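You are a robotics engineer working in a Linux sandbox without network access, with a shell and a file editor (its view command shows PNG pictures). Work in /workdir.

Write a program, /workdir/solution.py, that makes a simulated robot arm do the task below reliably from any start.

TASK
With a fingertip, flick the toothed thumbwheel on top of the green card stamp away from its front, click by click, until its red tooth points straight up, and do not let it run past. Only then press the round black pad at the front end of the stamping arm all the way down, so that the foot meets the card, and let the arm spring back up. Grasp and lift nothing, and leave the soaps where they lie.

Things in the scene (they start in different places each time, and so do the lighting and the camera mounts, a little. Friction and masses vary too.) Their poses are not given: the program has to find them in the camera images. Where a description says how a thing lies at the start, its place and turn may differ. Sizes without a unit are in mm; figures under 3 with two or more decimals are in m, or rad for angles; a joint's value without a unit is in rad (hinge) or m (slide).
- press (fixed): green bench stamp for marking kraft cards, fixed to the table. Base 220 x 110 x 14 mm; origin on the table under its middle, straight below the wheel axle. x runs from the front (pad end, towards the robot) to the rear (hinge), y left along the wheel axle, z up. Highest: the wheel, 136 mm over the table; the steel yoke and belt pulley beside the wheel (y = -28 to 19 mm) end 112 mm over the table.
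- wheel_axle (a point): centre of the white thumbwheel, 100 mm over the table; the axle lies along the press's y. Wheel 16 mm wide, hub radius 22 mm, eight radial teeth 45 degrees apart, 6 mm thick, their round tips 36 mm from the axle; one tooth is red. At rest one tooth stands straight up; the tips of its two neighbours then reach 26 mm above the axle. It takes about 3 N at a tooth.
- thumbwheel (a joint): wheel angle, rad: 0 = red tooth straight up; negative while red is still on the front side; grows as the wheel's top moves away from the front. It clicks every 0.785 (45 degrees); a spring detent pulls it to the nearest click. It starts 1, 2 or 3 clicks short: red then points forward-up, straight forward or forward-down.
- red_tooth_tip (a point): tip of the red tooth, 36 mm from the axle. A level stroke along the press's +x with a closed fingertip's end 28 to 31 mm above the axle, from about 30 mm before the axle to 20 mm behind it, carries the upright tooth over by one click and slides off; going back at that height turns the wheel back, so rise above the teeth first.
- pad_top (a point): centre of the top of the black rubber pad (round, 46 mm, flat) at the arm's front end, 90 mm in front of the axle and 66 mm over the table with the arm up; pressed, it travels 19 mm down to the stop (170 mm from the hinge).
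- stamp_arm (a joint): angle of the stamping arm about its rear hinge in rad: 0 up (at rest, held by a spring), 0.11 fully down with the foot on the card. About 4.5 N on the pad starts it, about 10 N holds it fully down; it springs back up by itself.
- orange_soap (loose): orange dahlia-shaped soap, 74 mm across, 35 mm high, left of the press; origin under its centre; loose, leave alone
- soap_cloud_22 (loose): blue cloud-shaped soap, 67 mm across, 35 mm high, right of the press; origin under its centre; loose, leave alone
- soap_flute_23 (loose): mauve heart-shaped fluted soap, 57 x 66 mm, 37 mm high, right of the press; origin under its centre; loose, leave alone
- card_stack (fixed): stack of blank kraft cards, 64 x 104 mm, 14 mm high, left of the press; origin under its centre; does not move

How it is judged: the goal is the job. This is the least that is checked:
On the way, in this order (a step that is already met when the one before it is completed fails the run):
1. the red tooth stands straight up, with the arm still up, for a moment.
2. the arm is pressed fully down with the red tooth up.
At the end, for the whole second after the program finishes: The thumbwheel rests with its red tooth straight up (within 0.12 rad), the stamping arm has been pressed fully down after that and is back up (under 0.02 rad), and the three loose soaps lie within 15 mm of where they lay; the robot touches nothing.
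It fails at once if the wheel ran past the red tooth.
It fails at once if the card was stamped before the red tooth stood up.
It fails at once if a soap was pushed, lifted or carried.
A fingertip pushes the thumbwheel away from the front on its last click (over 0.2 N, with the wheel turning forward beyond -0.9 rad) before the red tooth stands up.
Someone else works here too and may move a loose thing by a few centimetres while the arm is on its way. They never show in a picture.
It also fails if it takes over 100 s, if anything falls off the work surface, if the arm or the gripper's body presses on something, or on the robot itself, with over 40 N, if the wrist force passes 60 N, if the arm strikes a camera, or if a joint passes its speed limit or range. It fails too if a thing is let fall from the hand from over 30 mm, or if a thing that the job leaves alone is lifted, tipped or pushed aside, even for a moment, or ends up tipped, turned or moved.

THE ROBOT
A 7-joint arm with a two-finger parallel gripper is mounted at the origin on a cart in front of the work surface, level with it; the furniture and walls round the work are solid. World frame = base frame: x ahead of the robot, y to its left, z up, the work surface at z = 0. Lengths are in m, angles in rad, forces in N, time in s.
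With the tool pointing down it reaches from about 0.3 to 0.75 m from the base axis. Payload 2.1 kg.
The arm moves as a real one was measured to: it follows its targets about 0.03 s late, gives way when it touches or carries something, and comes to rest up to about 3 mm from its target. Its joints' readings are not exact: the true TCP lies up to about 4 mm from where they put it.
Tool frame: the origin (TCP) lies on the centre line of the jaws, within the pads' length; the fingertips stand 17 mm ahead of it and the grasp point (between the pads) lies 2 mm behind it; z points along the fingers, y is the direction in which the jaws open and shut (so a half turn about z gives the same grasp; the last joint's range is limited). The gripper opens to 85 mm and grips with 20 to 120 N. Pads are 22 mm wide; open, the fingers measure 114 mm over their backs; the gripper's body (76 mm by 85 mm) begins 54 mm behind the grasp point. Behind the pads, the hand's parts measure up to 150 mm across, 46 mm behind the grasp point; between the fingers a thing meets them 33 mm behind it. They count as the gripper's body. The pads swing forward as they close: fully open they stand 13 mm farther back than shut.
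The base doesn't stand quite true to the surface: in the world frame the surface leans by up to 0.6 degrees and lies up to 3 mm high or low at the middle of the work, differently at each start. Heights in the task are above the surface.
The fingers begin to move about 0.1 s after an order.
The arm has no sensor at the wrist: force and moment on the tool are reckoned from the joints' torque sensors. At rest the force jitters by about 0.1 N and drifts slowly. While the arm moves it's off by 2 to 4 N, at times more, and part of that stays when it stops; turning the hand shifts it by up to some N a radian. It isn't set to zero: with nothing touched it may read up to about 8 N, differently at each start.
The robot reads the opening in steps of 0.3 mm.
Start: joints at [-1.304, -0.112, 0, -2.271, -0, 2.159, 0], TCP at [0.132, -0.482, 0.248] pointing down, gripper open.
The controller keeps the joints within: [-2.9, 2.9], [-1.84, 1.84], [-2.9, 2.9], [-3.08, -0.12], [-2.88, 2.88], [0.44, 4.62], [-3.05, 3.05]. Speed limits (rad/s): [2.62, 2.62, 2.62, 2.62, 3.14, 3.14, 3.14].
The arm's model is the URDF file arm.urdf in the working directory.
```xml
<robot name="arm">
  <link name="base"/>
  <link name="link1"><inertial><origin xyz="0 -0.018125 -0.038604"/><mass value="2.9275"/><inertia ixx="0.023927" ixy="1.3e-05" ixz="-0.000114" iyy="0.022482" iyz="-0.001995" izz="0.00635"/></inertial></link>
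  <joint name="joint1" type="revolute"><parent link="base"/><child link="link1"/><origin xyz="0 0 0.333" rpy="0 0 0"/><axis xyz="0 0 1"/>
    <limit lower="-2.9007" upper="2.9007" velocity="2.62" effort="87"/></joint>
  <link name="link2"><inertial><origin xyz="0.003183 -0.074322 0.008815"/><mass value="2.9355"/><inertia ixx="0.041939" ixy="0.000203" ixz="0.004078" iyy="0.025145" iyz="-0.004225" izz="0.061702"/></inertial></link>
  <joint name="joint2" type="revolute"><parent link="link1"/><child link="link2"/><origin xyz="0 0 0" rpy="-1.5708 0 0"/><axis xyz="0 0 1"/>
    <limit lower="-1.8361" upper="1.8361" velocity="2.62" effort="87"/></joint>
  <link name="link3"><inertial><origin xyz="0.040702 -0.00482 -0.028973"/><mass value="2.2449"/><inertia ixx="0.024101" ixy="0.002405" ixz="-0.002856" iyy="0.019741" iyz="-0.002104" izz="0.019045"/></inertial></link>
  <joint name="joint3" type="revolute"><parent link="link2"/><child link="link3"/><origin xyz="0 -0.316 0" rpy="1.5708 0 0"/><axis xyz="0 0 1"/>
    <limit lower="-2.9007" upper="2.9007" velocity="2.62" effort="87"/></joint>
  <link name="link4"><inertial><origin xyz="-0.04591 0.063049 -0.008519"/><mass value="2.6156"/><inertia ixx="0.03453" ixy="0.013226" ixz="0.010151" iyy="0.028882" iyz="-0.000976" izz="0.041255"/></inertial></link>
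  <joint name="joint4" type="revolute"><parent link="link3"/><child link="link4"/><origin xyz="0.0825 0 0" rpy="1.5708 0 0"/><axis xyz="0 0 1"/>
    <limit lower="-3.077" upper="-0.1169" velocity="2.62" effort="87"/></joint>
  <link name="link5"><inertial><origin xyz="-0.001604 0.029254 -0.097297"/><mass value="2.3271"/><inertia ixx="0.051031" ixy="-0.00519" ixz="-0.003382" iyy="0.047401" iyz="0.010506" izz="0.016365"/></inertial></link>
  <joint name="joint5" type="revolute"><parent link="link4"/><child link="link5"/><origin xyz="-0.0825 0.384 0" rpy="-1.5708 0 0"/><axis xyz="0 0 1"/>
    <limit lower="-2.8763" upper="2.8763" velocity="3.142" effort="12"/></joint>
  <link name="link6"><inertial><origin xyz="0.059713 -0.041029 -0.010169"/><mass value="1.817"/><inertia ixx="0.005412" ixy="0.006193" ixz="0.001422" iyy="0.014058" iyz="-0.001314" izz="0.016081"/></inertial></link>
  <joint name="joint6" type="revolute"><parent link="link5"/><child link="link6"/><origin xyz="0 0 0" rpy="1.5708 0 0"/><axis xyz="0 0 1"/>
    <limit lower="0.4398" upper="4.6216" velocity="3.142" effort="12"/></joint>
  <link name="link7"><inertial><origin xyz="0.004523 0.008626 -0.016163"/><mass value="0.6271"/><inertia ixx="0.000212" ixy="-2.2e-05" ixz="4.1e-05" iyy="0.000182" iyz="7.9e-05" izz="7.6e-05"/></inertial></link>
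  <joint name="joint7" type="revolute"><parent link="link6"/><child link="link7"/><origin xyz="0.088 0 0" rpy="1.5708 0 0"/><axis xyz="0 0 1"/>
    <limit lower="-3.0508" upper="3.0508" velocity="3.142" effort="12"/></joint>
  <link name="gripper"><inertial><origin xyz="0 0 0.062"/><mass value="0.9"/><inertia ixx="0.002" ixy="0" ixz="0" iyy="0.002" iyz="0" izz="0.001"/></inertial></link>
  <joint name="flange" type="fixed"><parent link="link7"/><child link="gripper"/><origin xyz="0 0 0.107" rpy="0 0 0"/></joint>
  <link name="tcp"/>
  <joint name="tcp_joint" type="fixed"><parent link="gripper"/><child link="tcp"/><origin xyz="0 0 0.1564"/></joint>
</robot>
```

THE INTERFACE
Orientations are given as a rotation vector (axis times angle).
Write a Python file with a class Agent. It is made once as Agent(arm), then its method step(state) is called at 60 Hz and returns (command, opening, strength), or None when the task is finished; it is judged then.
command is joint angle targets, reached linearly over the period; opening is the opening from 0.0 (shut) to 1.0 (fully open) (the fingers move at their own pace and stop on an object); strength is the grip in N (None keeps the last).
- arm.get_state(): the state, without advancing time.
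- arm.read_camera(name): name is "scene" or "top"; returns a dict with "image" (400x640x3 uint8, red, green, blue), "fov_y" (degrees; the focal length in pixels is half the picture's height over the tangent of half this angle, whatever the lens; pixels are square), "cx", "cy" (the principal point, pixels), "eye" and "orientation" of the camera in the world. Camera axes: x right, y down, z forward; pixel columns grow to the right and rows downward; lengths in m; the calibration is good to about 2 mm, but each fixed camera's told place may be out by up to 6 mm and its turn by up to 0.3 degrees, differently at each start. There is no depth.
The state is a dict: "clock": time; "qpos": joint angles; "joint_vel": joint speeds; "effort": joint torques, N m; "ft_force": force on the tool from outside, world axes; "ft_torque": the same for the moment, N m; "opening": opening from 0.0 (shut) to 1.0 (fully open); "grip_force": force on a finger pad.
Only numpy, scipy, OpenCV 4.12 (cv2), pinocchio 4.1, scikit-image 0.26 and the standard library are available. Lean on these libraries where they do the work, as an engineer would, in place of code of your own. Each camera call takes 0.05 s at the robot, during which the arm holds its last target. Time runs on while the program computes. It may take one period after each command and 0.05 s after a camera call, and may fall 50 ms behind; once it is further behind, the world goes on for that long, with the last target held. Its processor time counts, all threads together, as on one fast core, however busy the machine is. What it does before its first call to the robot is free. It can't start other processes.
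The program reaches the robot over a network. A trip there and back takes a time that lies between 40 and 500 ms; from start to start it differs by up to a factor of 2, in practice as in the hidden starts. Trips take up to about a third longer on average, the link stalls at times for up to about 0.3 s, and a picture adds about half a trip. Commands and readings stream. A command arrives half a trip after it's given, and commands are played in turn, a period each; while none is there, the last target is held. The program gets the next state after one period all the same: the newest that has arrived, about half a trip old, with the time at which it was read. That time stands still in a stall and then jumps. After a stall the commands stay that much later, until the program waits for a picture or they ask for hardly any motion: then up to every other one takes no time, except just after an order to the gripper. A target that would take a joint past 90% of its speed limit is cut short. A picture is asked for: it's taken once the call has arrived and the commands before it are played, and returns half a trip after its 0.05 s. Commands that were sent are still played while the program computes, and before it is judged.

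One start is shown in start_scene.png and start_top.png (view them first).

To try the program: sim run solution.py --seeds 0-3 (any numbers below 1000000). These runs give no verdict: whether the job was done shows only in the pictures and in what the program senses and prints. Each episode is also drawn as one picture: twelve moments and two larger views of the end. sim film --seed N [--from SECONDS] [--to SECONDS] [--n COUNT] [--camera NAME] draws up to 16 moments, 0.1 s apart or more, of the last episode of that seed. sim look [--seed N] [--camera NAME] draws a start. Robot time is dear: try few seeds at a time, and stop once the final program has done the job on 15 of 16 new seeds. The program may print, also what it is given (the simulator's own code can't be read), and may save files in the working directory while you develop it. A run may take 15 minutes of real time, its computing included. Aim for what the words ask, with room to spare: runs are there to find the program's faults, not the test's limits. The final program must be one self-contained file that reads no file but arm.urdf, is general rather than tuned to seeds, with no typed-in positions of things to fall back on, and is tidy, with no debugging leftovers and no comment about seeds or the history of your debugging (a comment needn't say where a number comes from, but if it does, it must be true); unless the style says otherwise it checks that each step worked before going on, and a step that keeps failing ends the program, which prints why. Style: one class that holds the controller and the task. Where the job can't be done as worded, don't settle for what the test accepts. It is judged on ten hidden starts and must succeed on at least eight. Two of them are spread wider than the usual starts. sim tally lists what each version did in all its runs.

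View /workdir/start_scene.png

View /workdir/start_top.png

```bash
cd /workdir; ls -la; sim --help; sim run --help; sim look --help; sim film --help; nproc
```

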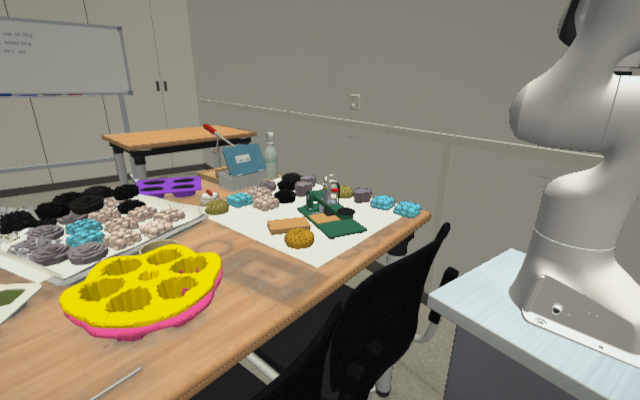

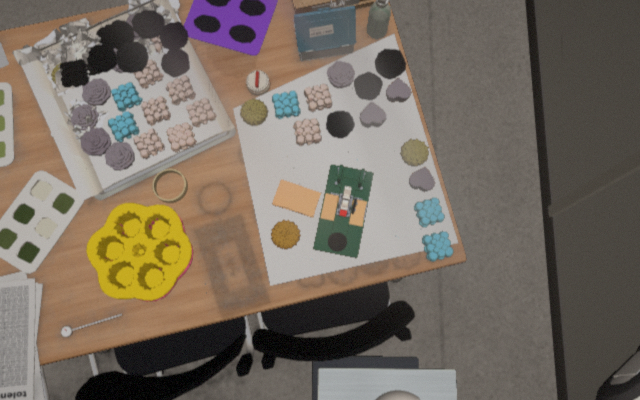

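```text
total 736
drwxr-xr-x  3 agent agent   4096 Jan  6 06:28 .
drwxr-xr-x 23 root  root    4096 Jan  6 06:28 ..
-rw-r--r--  1 agent agent   3548 Jan  1  1970 arm.urdf
drwxr-xr-x  2 agent agent   4096 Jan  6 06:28 pics
-rw-r--r--  1 agent agent 328759 Jan  1  1970 start_scene.png
-rw-r--r--  1 agent agent 403613 Jan  1  1970 start_top.png
usage: sim [-h] {run,look,film,tally} ...

positional arguments:
  {run,look,film,tally}

options:
  -h, --help            show this help message and exit
usage: sim run [-h] [--seeds SEEDS] [--film] program

positional arguments:
  program

options:
  -h, --help     show this help message and exit
  --seeds SEEDS
  --film
usage: sim look [-h] [--seed SEED] [--camera CAMERA]

options:
  -h, --help       show this help message and exit
  --seed SEED
  --camera CAMERA
usage: sim film [-h] [--seed SEED] [--from START] [--to STOP] [--n N]
                [--camera CAMERA]

options:
  -h, --help       show this help message and exit
  --seed SEED
  --from START
  --to STOP
  --n N
  --camera CAMERA
4
```

```bash
cd /workdir; mkdir -p data; cat > cap.py <<'E'
import numpy as np, pickle, time, os
class Agent:
    def __init__(s, arm):
        s.arm=arm
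        d={}
        for n in ('scene','top'):
            d[n]=[arm.read_camera(n) for _ in range(3)]
            print(n,{k:v for k,v in d[n][0].items() if k!='image'})
        d['state']=arm.get_state()
        print(d['state'])
        pickle.dump(d,open('data/cap_%d.pkl'%int(time.time()*1000),'wb'))
    def step(s,st): return None
E
sim run cap.py --seeds 0-3; ls data pics; sim look --seed 1
```

```text
seed 0: ran (5.77 s)
  peaks (forces smoothed over 0.04 s; joint_speed as a share of its limit): {'wrist_N': 0.07, 'joint_speed': 0.0}
  printed:
    scene {'fov_y': 61.47810643796813, 'cx': 319.7072087129661, 'cy': 199.95283163172252, 'eye': array([-0.15863718,  0.61258808,  0.36540014]), 'orientation': array([-0.93865875,  1.98035596, -1.4007902 ])}
    top {'fov_y': 37.94975788484243, 'cx': 320.32772147527834, 'cy': 207.0229566966398, 'eye': array([0.21982727, 0.16167792, 1.38879367]), 'orientation': array([-2.10143729,  2.11136622, -0.22259082])}
    {'clock': 4.2417, 'qpos': array([-1.30400303e+00, -1.12258351e-01,  1.43464711e-05, -2.27270369e+00,
           -2.58681021e-05,  2.15858025e+00, -1.13605227e-07]), 'joint_vel': array([-0.00085079,  0.00030183, -0.00088631,  0.00012845,  0.00064816,
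            0.00096428, -0.0006211 ]), 'effort': array([ -1.81031697, -29.89641273,  -1.88689399,  27.16764346,
             0.35803681,   3.90932033,   0.05925059]), 'ft_force': array([ 2.46338983,  3.03833631, -5.27372754]), 'ft_torque': array([ 0.51884557, -0.17666214,  0.15106449]), 'grip_force': 0.0, 'opening': 1.001592505854801}
seed 1: ran (5.77 s)
  peaks (forces smoothed over 0.04 s; joint_speed as a share of its limit): {'wrist_N': 0.06, 'joint_speed': 0.0}
  printed:
    scene {'fov_y': 61.47810643796813, 'cx': 319.7072087129661, 'cy': 199.95283163172252, 'eye': array([-0.13950619,  0.63319892,  0.36752907]), 'orientation': array([-1.00346086,  1.95817925, -1.39599069])}
    top {'fov_y': 37.94975788484243, 'cx': 320.32772147527834, 'cy': 207.0229566966398, 'eye': array([0.23081055, 0.15947406, 1.38356118]), 'orientation': array([-2.10870516,  2.14828501, -0.20023519])}
    {'clock': 4.25, 'qpos': array([-1.30400325e+00, -1.12255561e-01,  2.01415476e-06, -2.27270046e+00,
           -2.80298265e-05,  2.15857952e+00, -2.24790382e-06]), 'joint_vel': array([ 8.70068715e-04,  1.05999400e-03,  3.75028072e-05,  1.28585061e-05,
           -4.50405652e-04, -4.82531111e-04,  1.84226400e-04]), 'effort': array([  0.85456658, -27.97684027,   0.74753034,  23.61689383,
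             0.70397458,   2.5029859 ,  -0.08848347]), 'ft_force': array([-0.32795614, -3.40415365, -1.44767439]), 'ft_torque': array([ 0.0390148 ,  0.00090884, -0.01094405]), 'grip_force': 0.0, 'opening': 1.001592505854801}
seed 2: ran (4.13 s)
  peaks (forces smoothed over 0.04 s; joint_speed as a share of its limit): {'wrist_N': 0.05, 'joint_speed': 0.0}
  printed:
    scene {'fov_y': 61.47810643796813, 'cx': 319.7072087129661, 'cy': 199.95283163172252, 'eye': array([-0.16401467,  0.61175333,  0.37008827]), 'orientation': array([-0.98772749,  1.9722961 , -1.39736586])}
    top {'fov_y': 37.94975788484243, 'cx': 320.32772147527834, 'cy': 207.0229566966398, 'eye': array([0.20315437, 0.1414108 , 1.40924646]), 'orientation': array([-2.07695609,  2.13190276, -0.21002042])}
    {'clock': 2.6583, 'qpos': array([-1.30399578e+00, -1.12261643e-01,  1.99620299e-05, -2.27270123e+00,
           -3.21263808e-05,  2.15857650e+00,  6.57915290e-06]), 'joint_vel': array([ 3.57606703e-04,  3.90683376e-04, -8.71645024e-05, -9.21075693e-06,
            4.23793899e-04, -2.17665980e-04,  3.27339198e-04]), 'effort': array([ 5.07830799e-03, -2.91860392e+01, -7.96347943e-02,  2.55617502e+01,
            4.02268663e-01,  3.04696511e+00, -1.91951680e-02]), 'ft_force': array([-0.15990431, -0.76519774, -4.65151187]), 'ft_torque': array([ 0.0888312 , -0.35684269,  0.06100897]), 'grip_force': 0.0, 'opening': 1.001592505854801}
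seed 3: ran (5.18 s)
  peaks (forces smoothed over 0.04 s; joint_speed as a share of its limit): {'wrist_N': 0.05, 'joint_speed': 0.0}
  printed:
    scene {'fov_y': 61.47810643796813, 'cx': 319.7072087129661, 'cy': 199.95283163172252, 'eye': array([-0.15746798,  0.62493001,  0.36549536]), 'orientation': array([-1.0136958 ,  1.93872678, -1.41869586])}
    top {'fov_y': 37.94975788484243, 'cx': 320.32772147527834, 'cy': 207.0229566966398, 'eye': array([0.20695998, 0.14672768, 1.40019475]), 'orientation': array([-2.09537393,  2.12291491, -0.21178915])}
    {'clock': 3.6833, 'qpos': array([-1.30400638e+00, -1.12254583e-01,  4.33782643e-05, -2.27270295e+00,
           -2.61540611e-05,  2.15857730e+00,  2.71842569e-06]), 'joint_vel': array([ 0.00028222,  0.00080403, -0.00097619,  0.00045232,  0.00066738,
           -0.0003033 , -0.00058857]), 'effort': array([-1.06856619e+00, -2.65775381e+01, -1.21626648e+00,  2.31460209e+01,
            5.49748483e-01,  2.52924800e+00, -5.38307587e-03]), 'ft_force': array([ 1.65807123, -0.01542793,  0.96142887]), 'ft_torque': array([-0.0368124 , -0.1082177 ,  0.05859513]), 'grip_force': 0.0, 'opening': 1.001592505854801}
4 run
data:
cap_1799216969608.pkl
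cap_1799216971222.pkl
cap_1799216971453.pkl
cap_1799216972013.pkl

pics:
picture: /workdir/pics/look_1.png
```

```bash
cd /workdir; cat > v.py <<'E'
import pickle,glob,cv2,numpy as np
from scipy.spatial.transform import Rotation as R
def proj(c,P):
    f=200/np.tan(np.radians(c['fov_y'])/2)
    p=(np.atleast_2d(P)-c['eye'])@R.from_rotvec(c['orientation']).as_matrix()
    return p[:,:2]/p[:,2:]*f+[c['cx'],c['cy']]
if __name__=='__main__':
  rows=[]
  for fn in sorted(glob.glob('data/cap*'))[:4]:
    d=pickle.load(open(fn,'rb')); r=[]
    for n in ('top','scene'):
        c=d[n][0]; im=c['image'].astype(int)
        print(np.std(im-d[n][1]['image']))
        g=((im[...,1]>im[...,0]*1.5)&(im[...,1]>im[...,2]*1.1)&(im[...,1]>35)).astype(np.uint8)
        g=cv2.morphologyEx(g,cv2.MORPH_CLOSE,np.ones((5,5)))
        k,l,s,ce=cv2.connectedComponentsWithStats(g); i=1+np.argmax(s[1:,4]); u,v=ce[i].astype(int)
        h=55 if n=='top' else 44
        r.append(cv2.resize(c['image'][v-h-5:v+h-5,u-h:u+h],(880,880),interpolation=cv2.INTER_CUBIC))
    rows.append(np.hstack(r))
  cv2.imwrite('a.png',np.vstack(rows[:2])[...,::-1]);cv2.imwrite('b.png',np.vstack(rows[2:])[...,::-1])
E
python3 v.py
```

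View /workdir/a.png

View /workdir/b.png

View /workdir/pics/look_1.png

```text
2.841103521242705
1.1114694791809492
2.944502452847089
1.0472913369075998
2.881822614526651
1.0579692016522475
2.8716148433473307
0.9461927629018684
```

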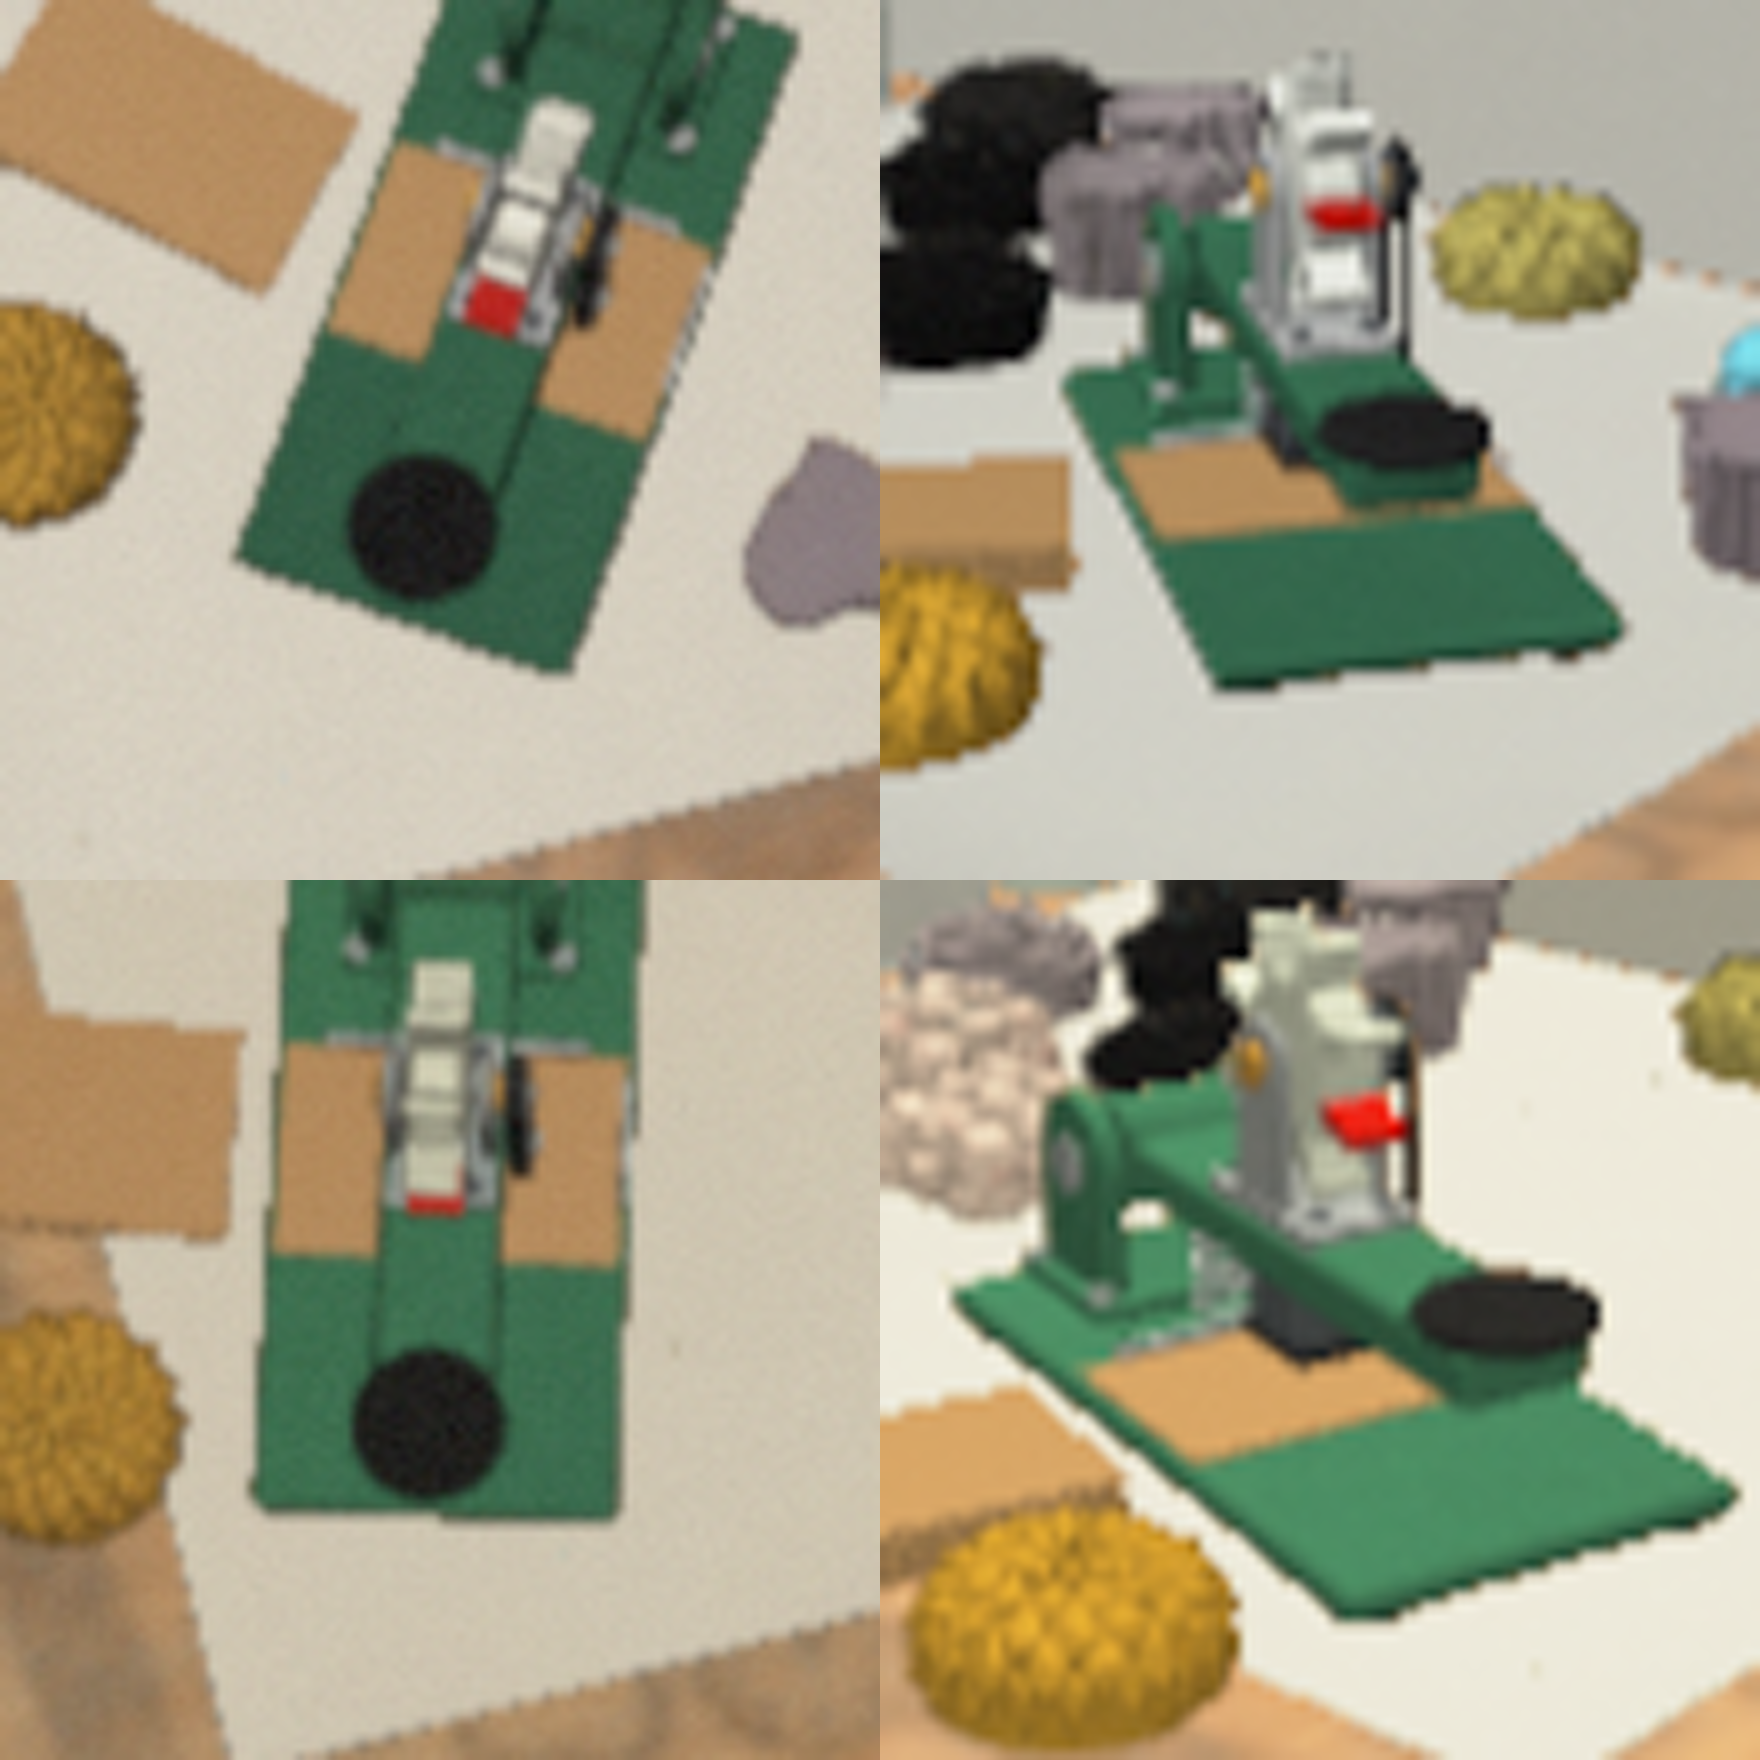

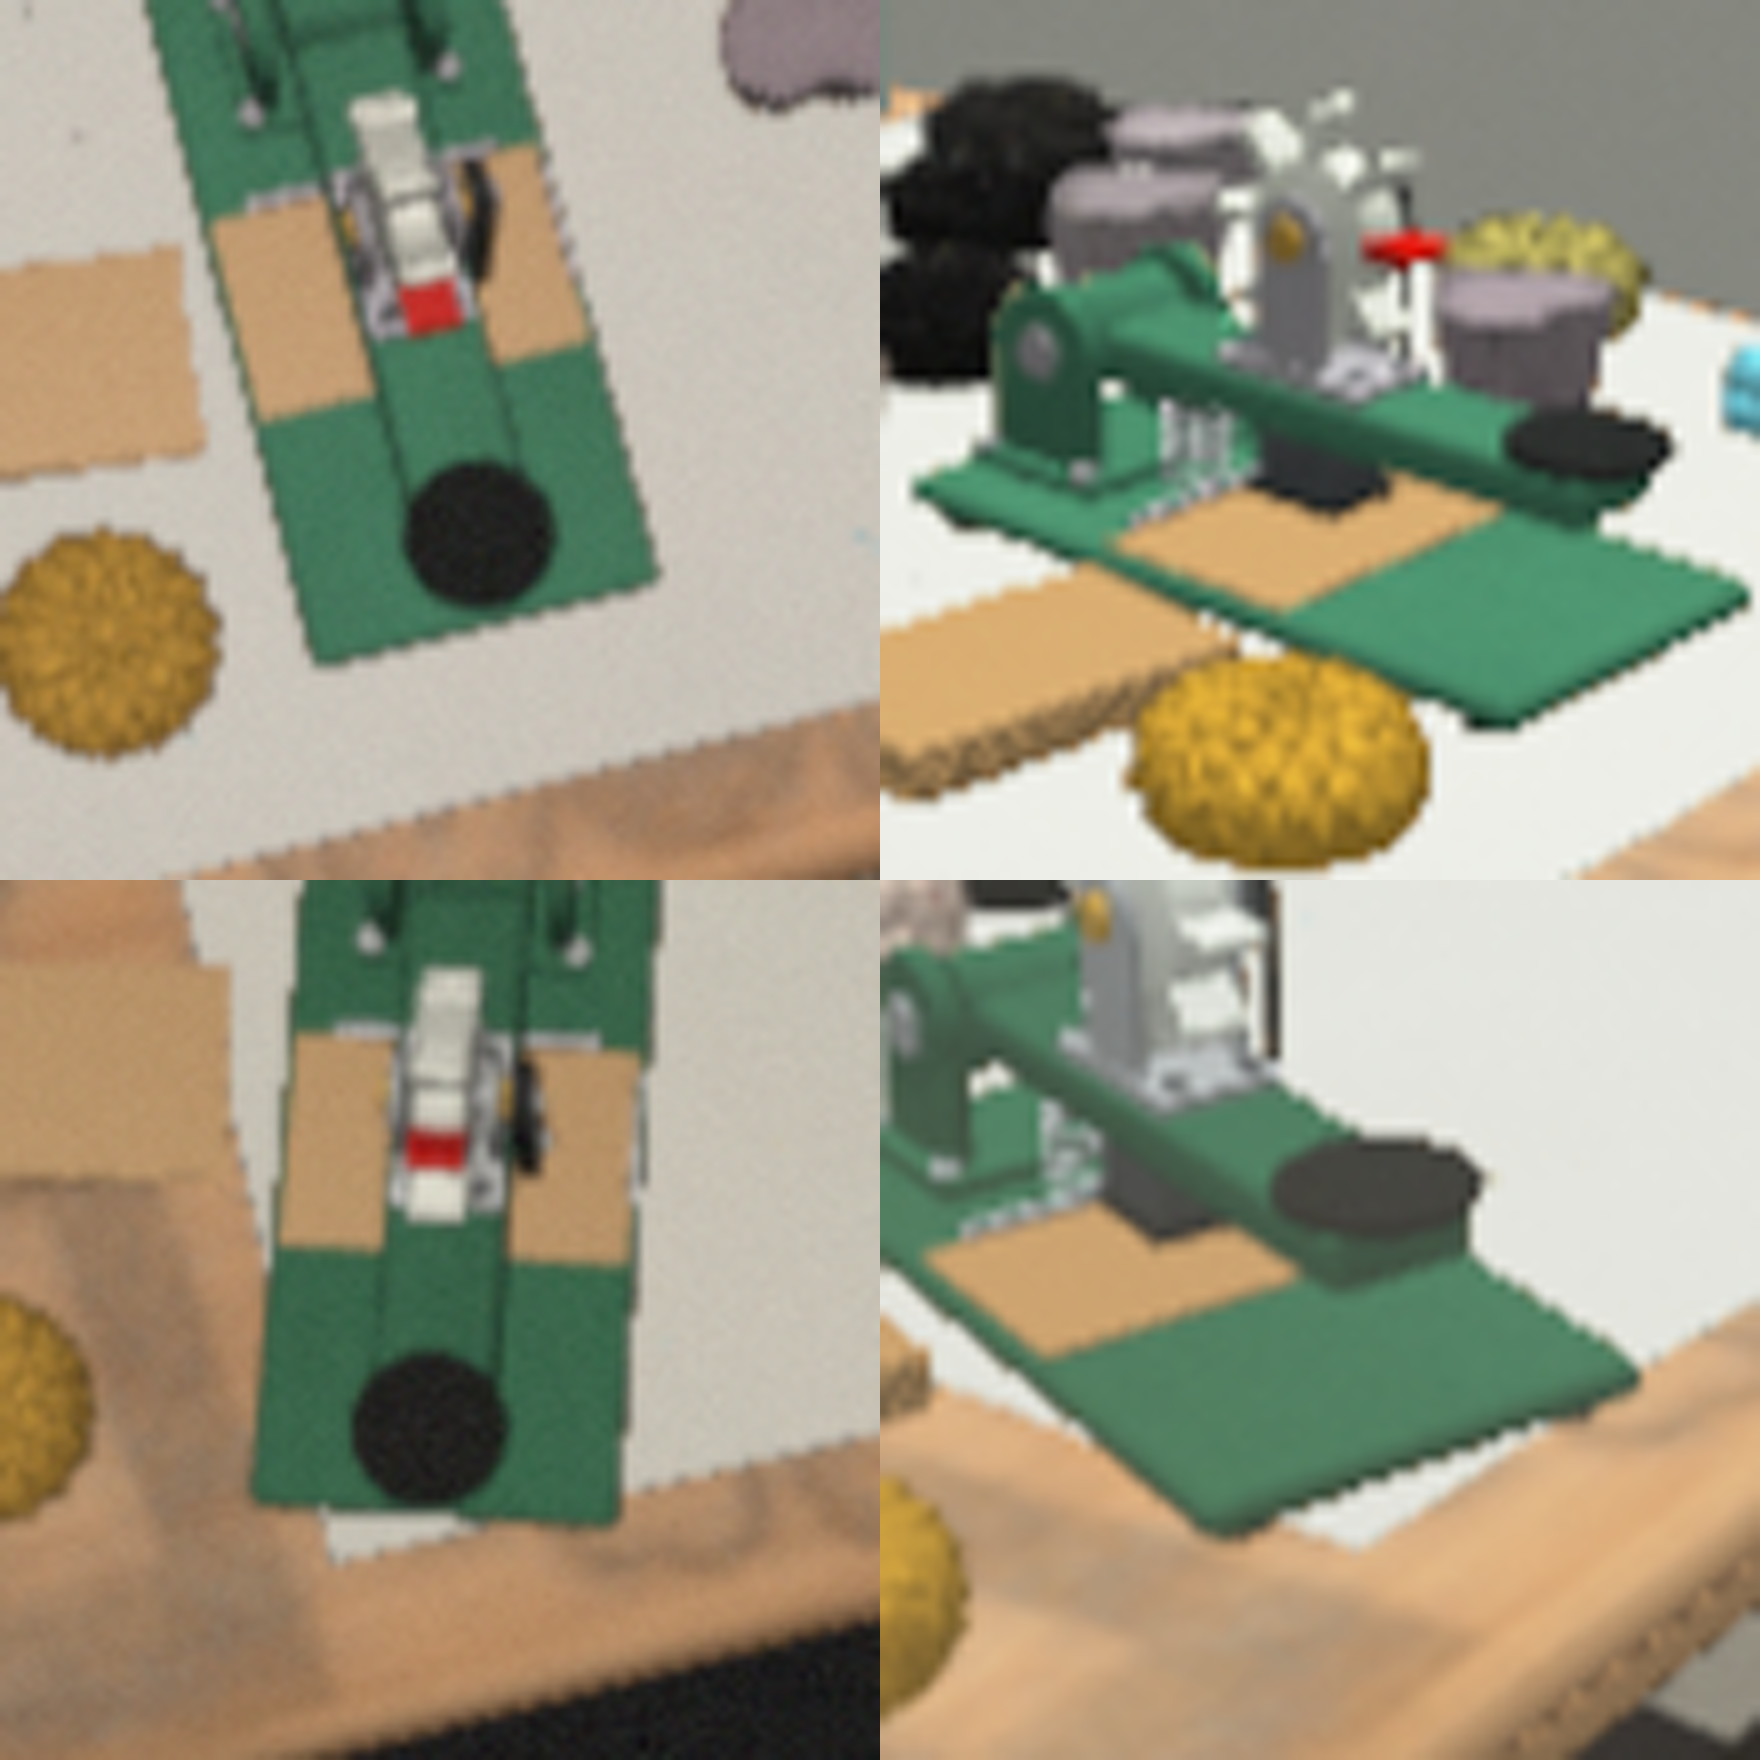

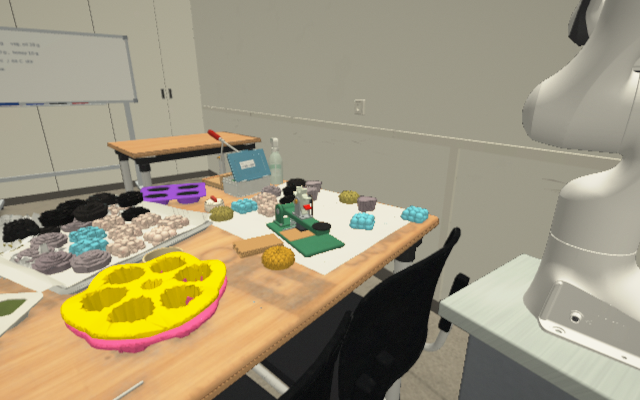

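```bash
cd /workdir; cat > vis.py <<'E'
import pickle,glob,cv2,numpy as np,time
from scipy.spatial.transform import Rotation
from scipy import ndimage, optimize
BASE=np.array([[x,y,z] for x in(-.11,.11) for y in(-.055,.055) for z in(0,.014)])
a=np.linspace(0,2*np.pi,24,endpoint=False)
PAD=np.array([[-.09+.023*np.cos(t),.023*np.sin(t),z] for t in a for z in(.061,.066)])
AXLE=np.array([0,0,.1])
def prep(c):
    c=dict(c); c['R']=Rotation.from_rotvec(c['orientation']).as_matrix(); c['f']=200/np.tan(np.radians(c['fov_y'])/2); c['c']=np.array([c['cx'],c['cy']])
    r,g,b=np.moveaxis(c['image'].astype(np.float32),2,0)
    c['green']=np.clip((np.minimum(g-r,2*(g-b))/(g+20)-.05)/.2,0,1)
    c['dark']=np.clip((110-np.maximum(np.maximum(r,g),b))/50,0,1)*(1-c['green'])
    c['red']=np.clip(((r-np.maximum(g,b))/(r+20)-.35)/.25,0,1)
    return c
def proj(c,P):
    p=(P-c['eye'])@c['R']; return p[...,:2]/p[...,2:]*c['f']+c['c']
def back(c,uv,z):
    d=np.c_[(uv-c['c'])/c['f'],np.ones(len(uv))]@c['R'].T
    return c['eye']+d*((z-c['eye'][2])/d[:,2:])
def place(pose,P): return P@Rotation.from_euler('z',pose[3]).as_matrix().T+pose[:3]
def outline(c,P,n=120):
    h=cv2.convexHull(proj(c,P).astype(np.float32))[:,0].astype(float)
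    e=np.roll(h,-1,0)-h; L=np.linalg.norm(e,axis=1); s=np.r_[0,np.cumsum(L)]
    t=(np.arange(n)+.5)/n*s[-1]; i=np.searchsorted(s,t)-1
    u=e[i]/L[i,None]; return h[i]+u*(t-s[i])[:,None], np.c_[u[:,1],-u[:,0]]
def score(c,pose):
    out=[]
    for P,k in((BASE,'green'),(PAD,'dark')):
        p,n=outline(c,place(pose,P))
        S=lambda q: ndimage.map_coordinates(c[k],q.T[::-1],order=1).mean()
        out.append(S(p-n)-S(p+n))
    return np.array(out)
def fit(top,sc):
    m=cv2.morphologyEx((top['green']>.6).astype(np.uint8),cv2.MORPH_OPEN,np.ones((2,2)))
    m=cv2.morphologyEx(m,cv2.MORPH_CLOSE,np.ones((9,9)))
    best=[]
    for cn in cv2.findContours(m,cv2.RETR_EXTERNAL,cv2.CHAIN_APPROX_NONE)[0]:
        if cv2.contourArea(cn)<500: continue
        ce,sz,an=cv2.minAreaRect((back(top,cn[:,0].astype(float),.014)[:,:2]*1000).astype(np.float32))
        yaw=np.radians(an)+(np.pi/2 if sz[1]>sz[0] else 0)
        print(ce,sz)
        for y in(yaw,yaw+np.pi):
            P=lambda v: np.array([(ce[0]+v[0])/1e3,(ce[1]+v[1])/1e3,0,y+v[2]/100])
            r=optimize.minimize(lambda v:-score(top,P(v))@[2,1],np.zeros(3),method='Nelder-Mead',options=dict(initial_simplex=np.r_[np.zeros((1,3)),4*np.eye(3)],xatol=.1,fatol=1e-3))
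            best.append((r.fun,P(r.x)))
    pt=min(best,key=lambda b:b[0])[1]
    P=lambda v: pt+np.r_[(sc['R'][:,:2]@v)/1e3,0]
    v=optimize.brute(lambda v:-score(sc,P(v))@[2,1],[(-24,24)]*2,Ns=17,finish=optimize.fmin)
    return pt,P(v),v
if __name__=='__main__':
  rows=[]
  for fn in sorted(glob.glob('data/cap*'))[:4]:
    d=pickle.load(open(fn,'rb')); top,sc=prep(d['top'][0]),prep(d['scene'][0]); t=time.time()
    pt,ps,v=fit(top,sc); print(pt,v,score(top,pt),score(sc,ps),time.time()-t)
    r=[]
    for c,p in((top,pt),(sc,ps)):
        u,w=proj(c,place(p,np.array([0,0,.05]))).astype(int)
        im=cv2.resize(c['image'][w-55:w+55,u-55:u+55],(660,660),interpolation=cv2.INTER_CUBIC)
        T=lambda q: tuple(((q-[u-55,w-55]+.5)*6).astype(int))
        for P in(BASE,PAD):
            for q in outline(c,place(p,P))[0]: cv2.circle(im,T(q),1,(255,0,255),-1)
        for k in range(-3,2): cv2.circle(im,T(proj(c,place(p,AXLE+.031*np.array([np.sin(k*np.pi/4),0,np.cos(k*np.pi/4)])))),3,(0,0,255),-1)
        r.append(im)
    rows.append(np.vstack(r))
  cv2.imwrite('a.png',np.hstack(rows)[...,::-1])
E
python3 vis.py
```

View /workdir/a.png

```text
(496.52569580078125, 124.17549896240234) (105.75445556640625, 92.87171936035156)
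(621.2535400390625, 75.01895141601562) (105.58851623535156, 75.65252685546875)
[0.49036454 0.12958856 0.         1.21237546] [-15.34145059  -2.78260584] [0.0489911 0.       ] [ 0.1963717  -0.00079163] 0.45826220512390137
(453.36676025390625, 218.67080688476562) (106.0431137084961, 91.92567443847656)
(587.0599365234375, 210.6372833251953) (106.0151138305664, 73.98052978515625)
[0.44632387 0.22525652 0.         1.55216839] [ 3.31809998e-04 -1.78609680e+01] [0.04034602 0.        ] [0.14763966 0.        ] 0.2745091915130615
(476.68408203125, 91.25308227539062) (91.46139526367188, 106.08849334716797)
(607.3626708984375, 121.84515380859375) (74.05078887939453, 106.32532501220703)
[0.46769198 0.10071589 0.         1.77403821] [-27.50951287  19.82739306] [0.04616928 0.        ] [0.19519302 0.03104073] 0.3611156940460205
(398.1273193359375, 241.35421752929688) (106.5992431640625, 88.6200180053711)
(534.0135498046875, 232.42123413085938) (106.63536834716797, 73.403564453125)
[0.38893613 0.24006922 0.         1.56818433] [6.67481711 5.41738954] [0.04682443 0.        ] [0.11919668 0.        ] 0.30062007904052734
```

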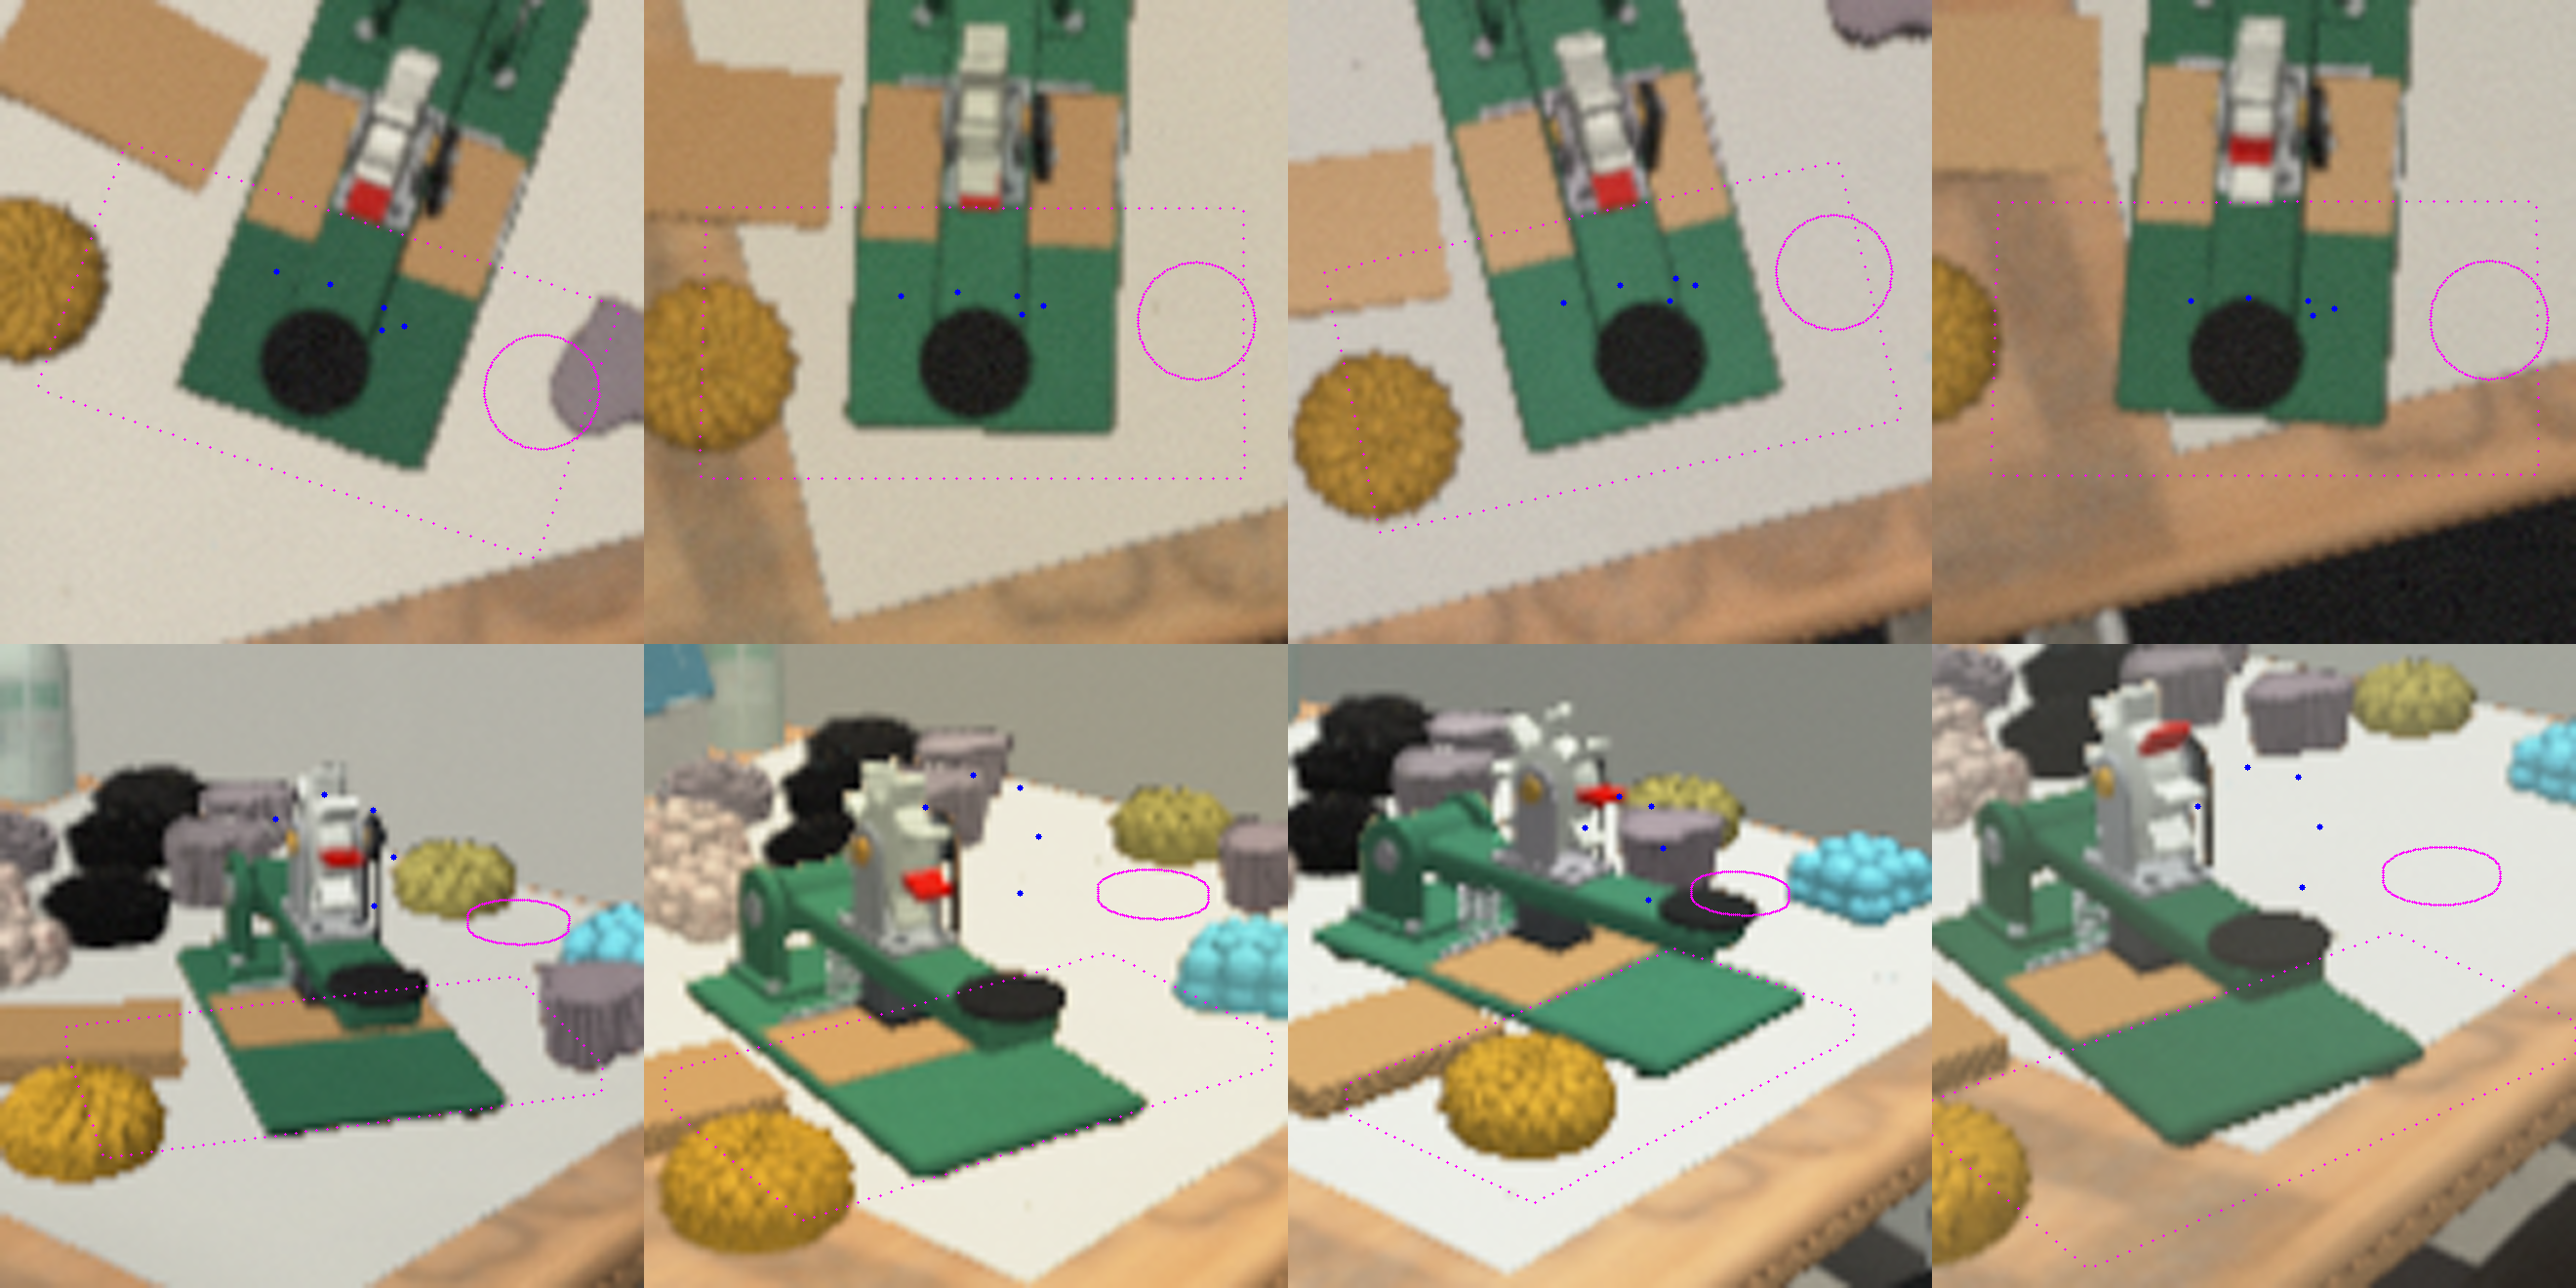

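```bash
cd /workdir; sed -i 's/np.ones((9,9))/np.ones((35,35))/' vis.py; python3 vis.py
```

View /workdir/a.png

```text
(554.8274536132812, 101.20970153808594) (105.74456787109375, 218.31295776367188)
[0.55485339 0.10498321 0.         5.90956676] [6.29049621 8.86045118] [0.41658664 0.4640518 ] [0.28789502 0.48789877] 0.2241344451904297
(515.822509765625, 214.93658447265625) (106.07772827148438, 217.03530883789062)
[0.51597213 0.21745205 0.         6.22029885] [ 9.42506754 -3.28530992] [0.4383667  0.43348613] [0.31491572 0.28981772] 0.22371935844421387
(537.6458740234375, 105.63429260253906) (217.21554565429688, 106.31820678710938)
[0.53821262 0.10714078 0.         0.2256874 ] [-6.21005092 -6.25233543] [0.42893934 0.42560387] [ 0.49275267 -0.00809363] 0.23122525215148926
(462.138916015625, 237.11691284179688) (106.63077545166016, 216.93968200683594)
[0.46538638 0.23955485 0.         6.21793337] [ 8.84472571 -8.22365573] [0.4965139 0.5488086] [0.4712422  0.02286384] 0.23243427276611328
```

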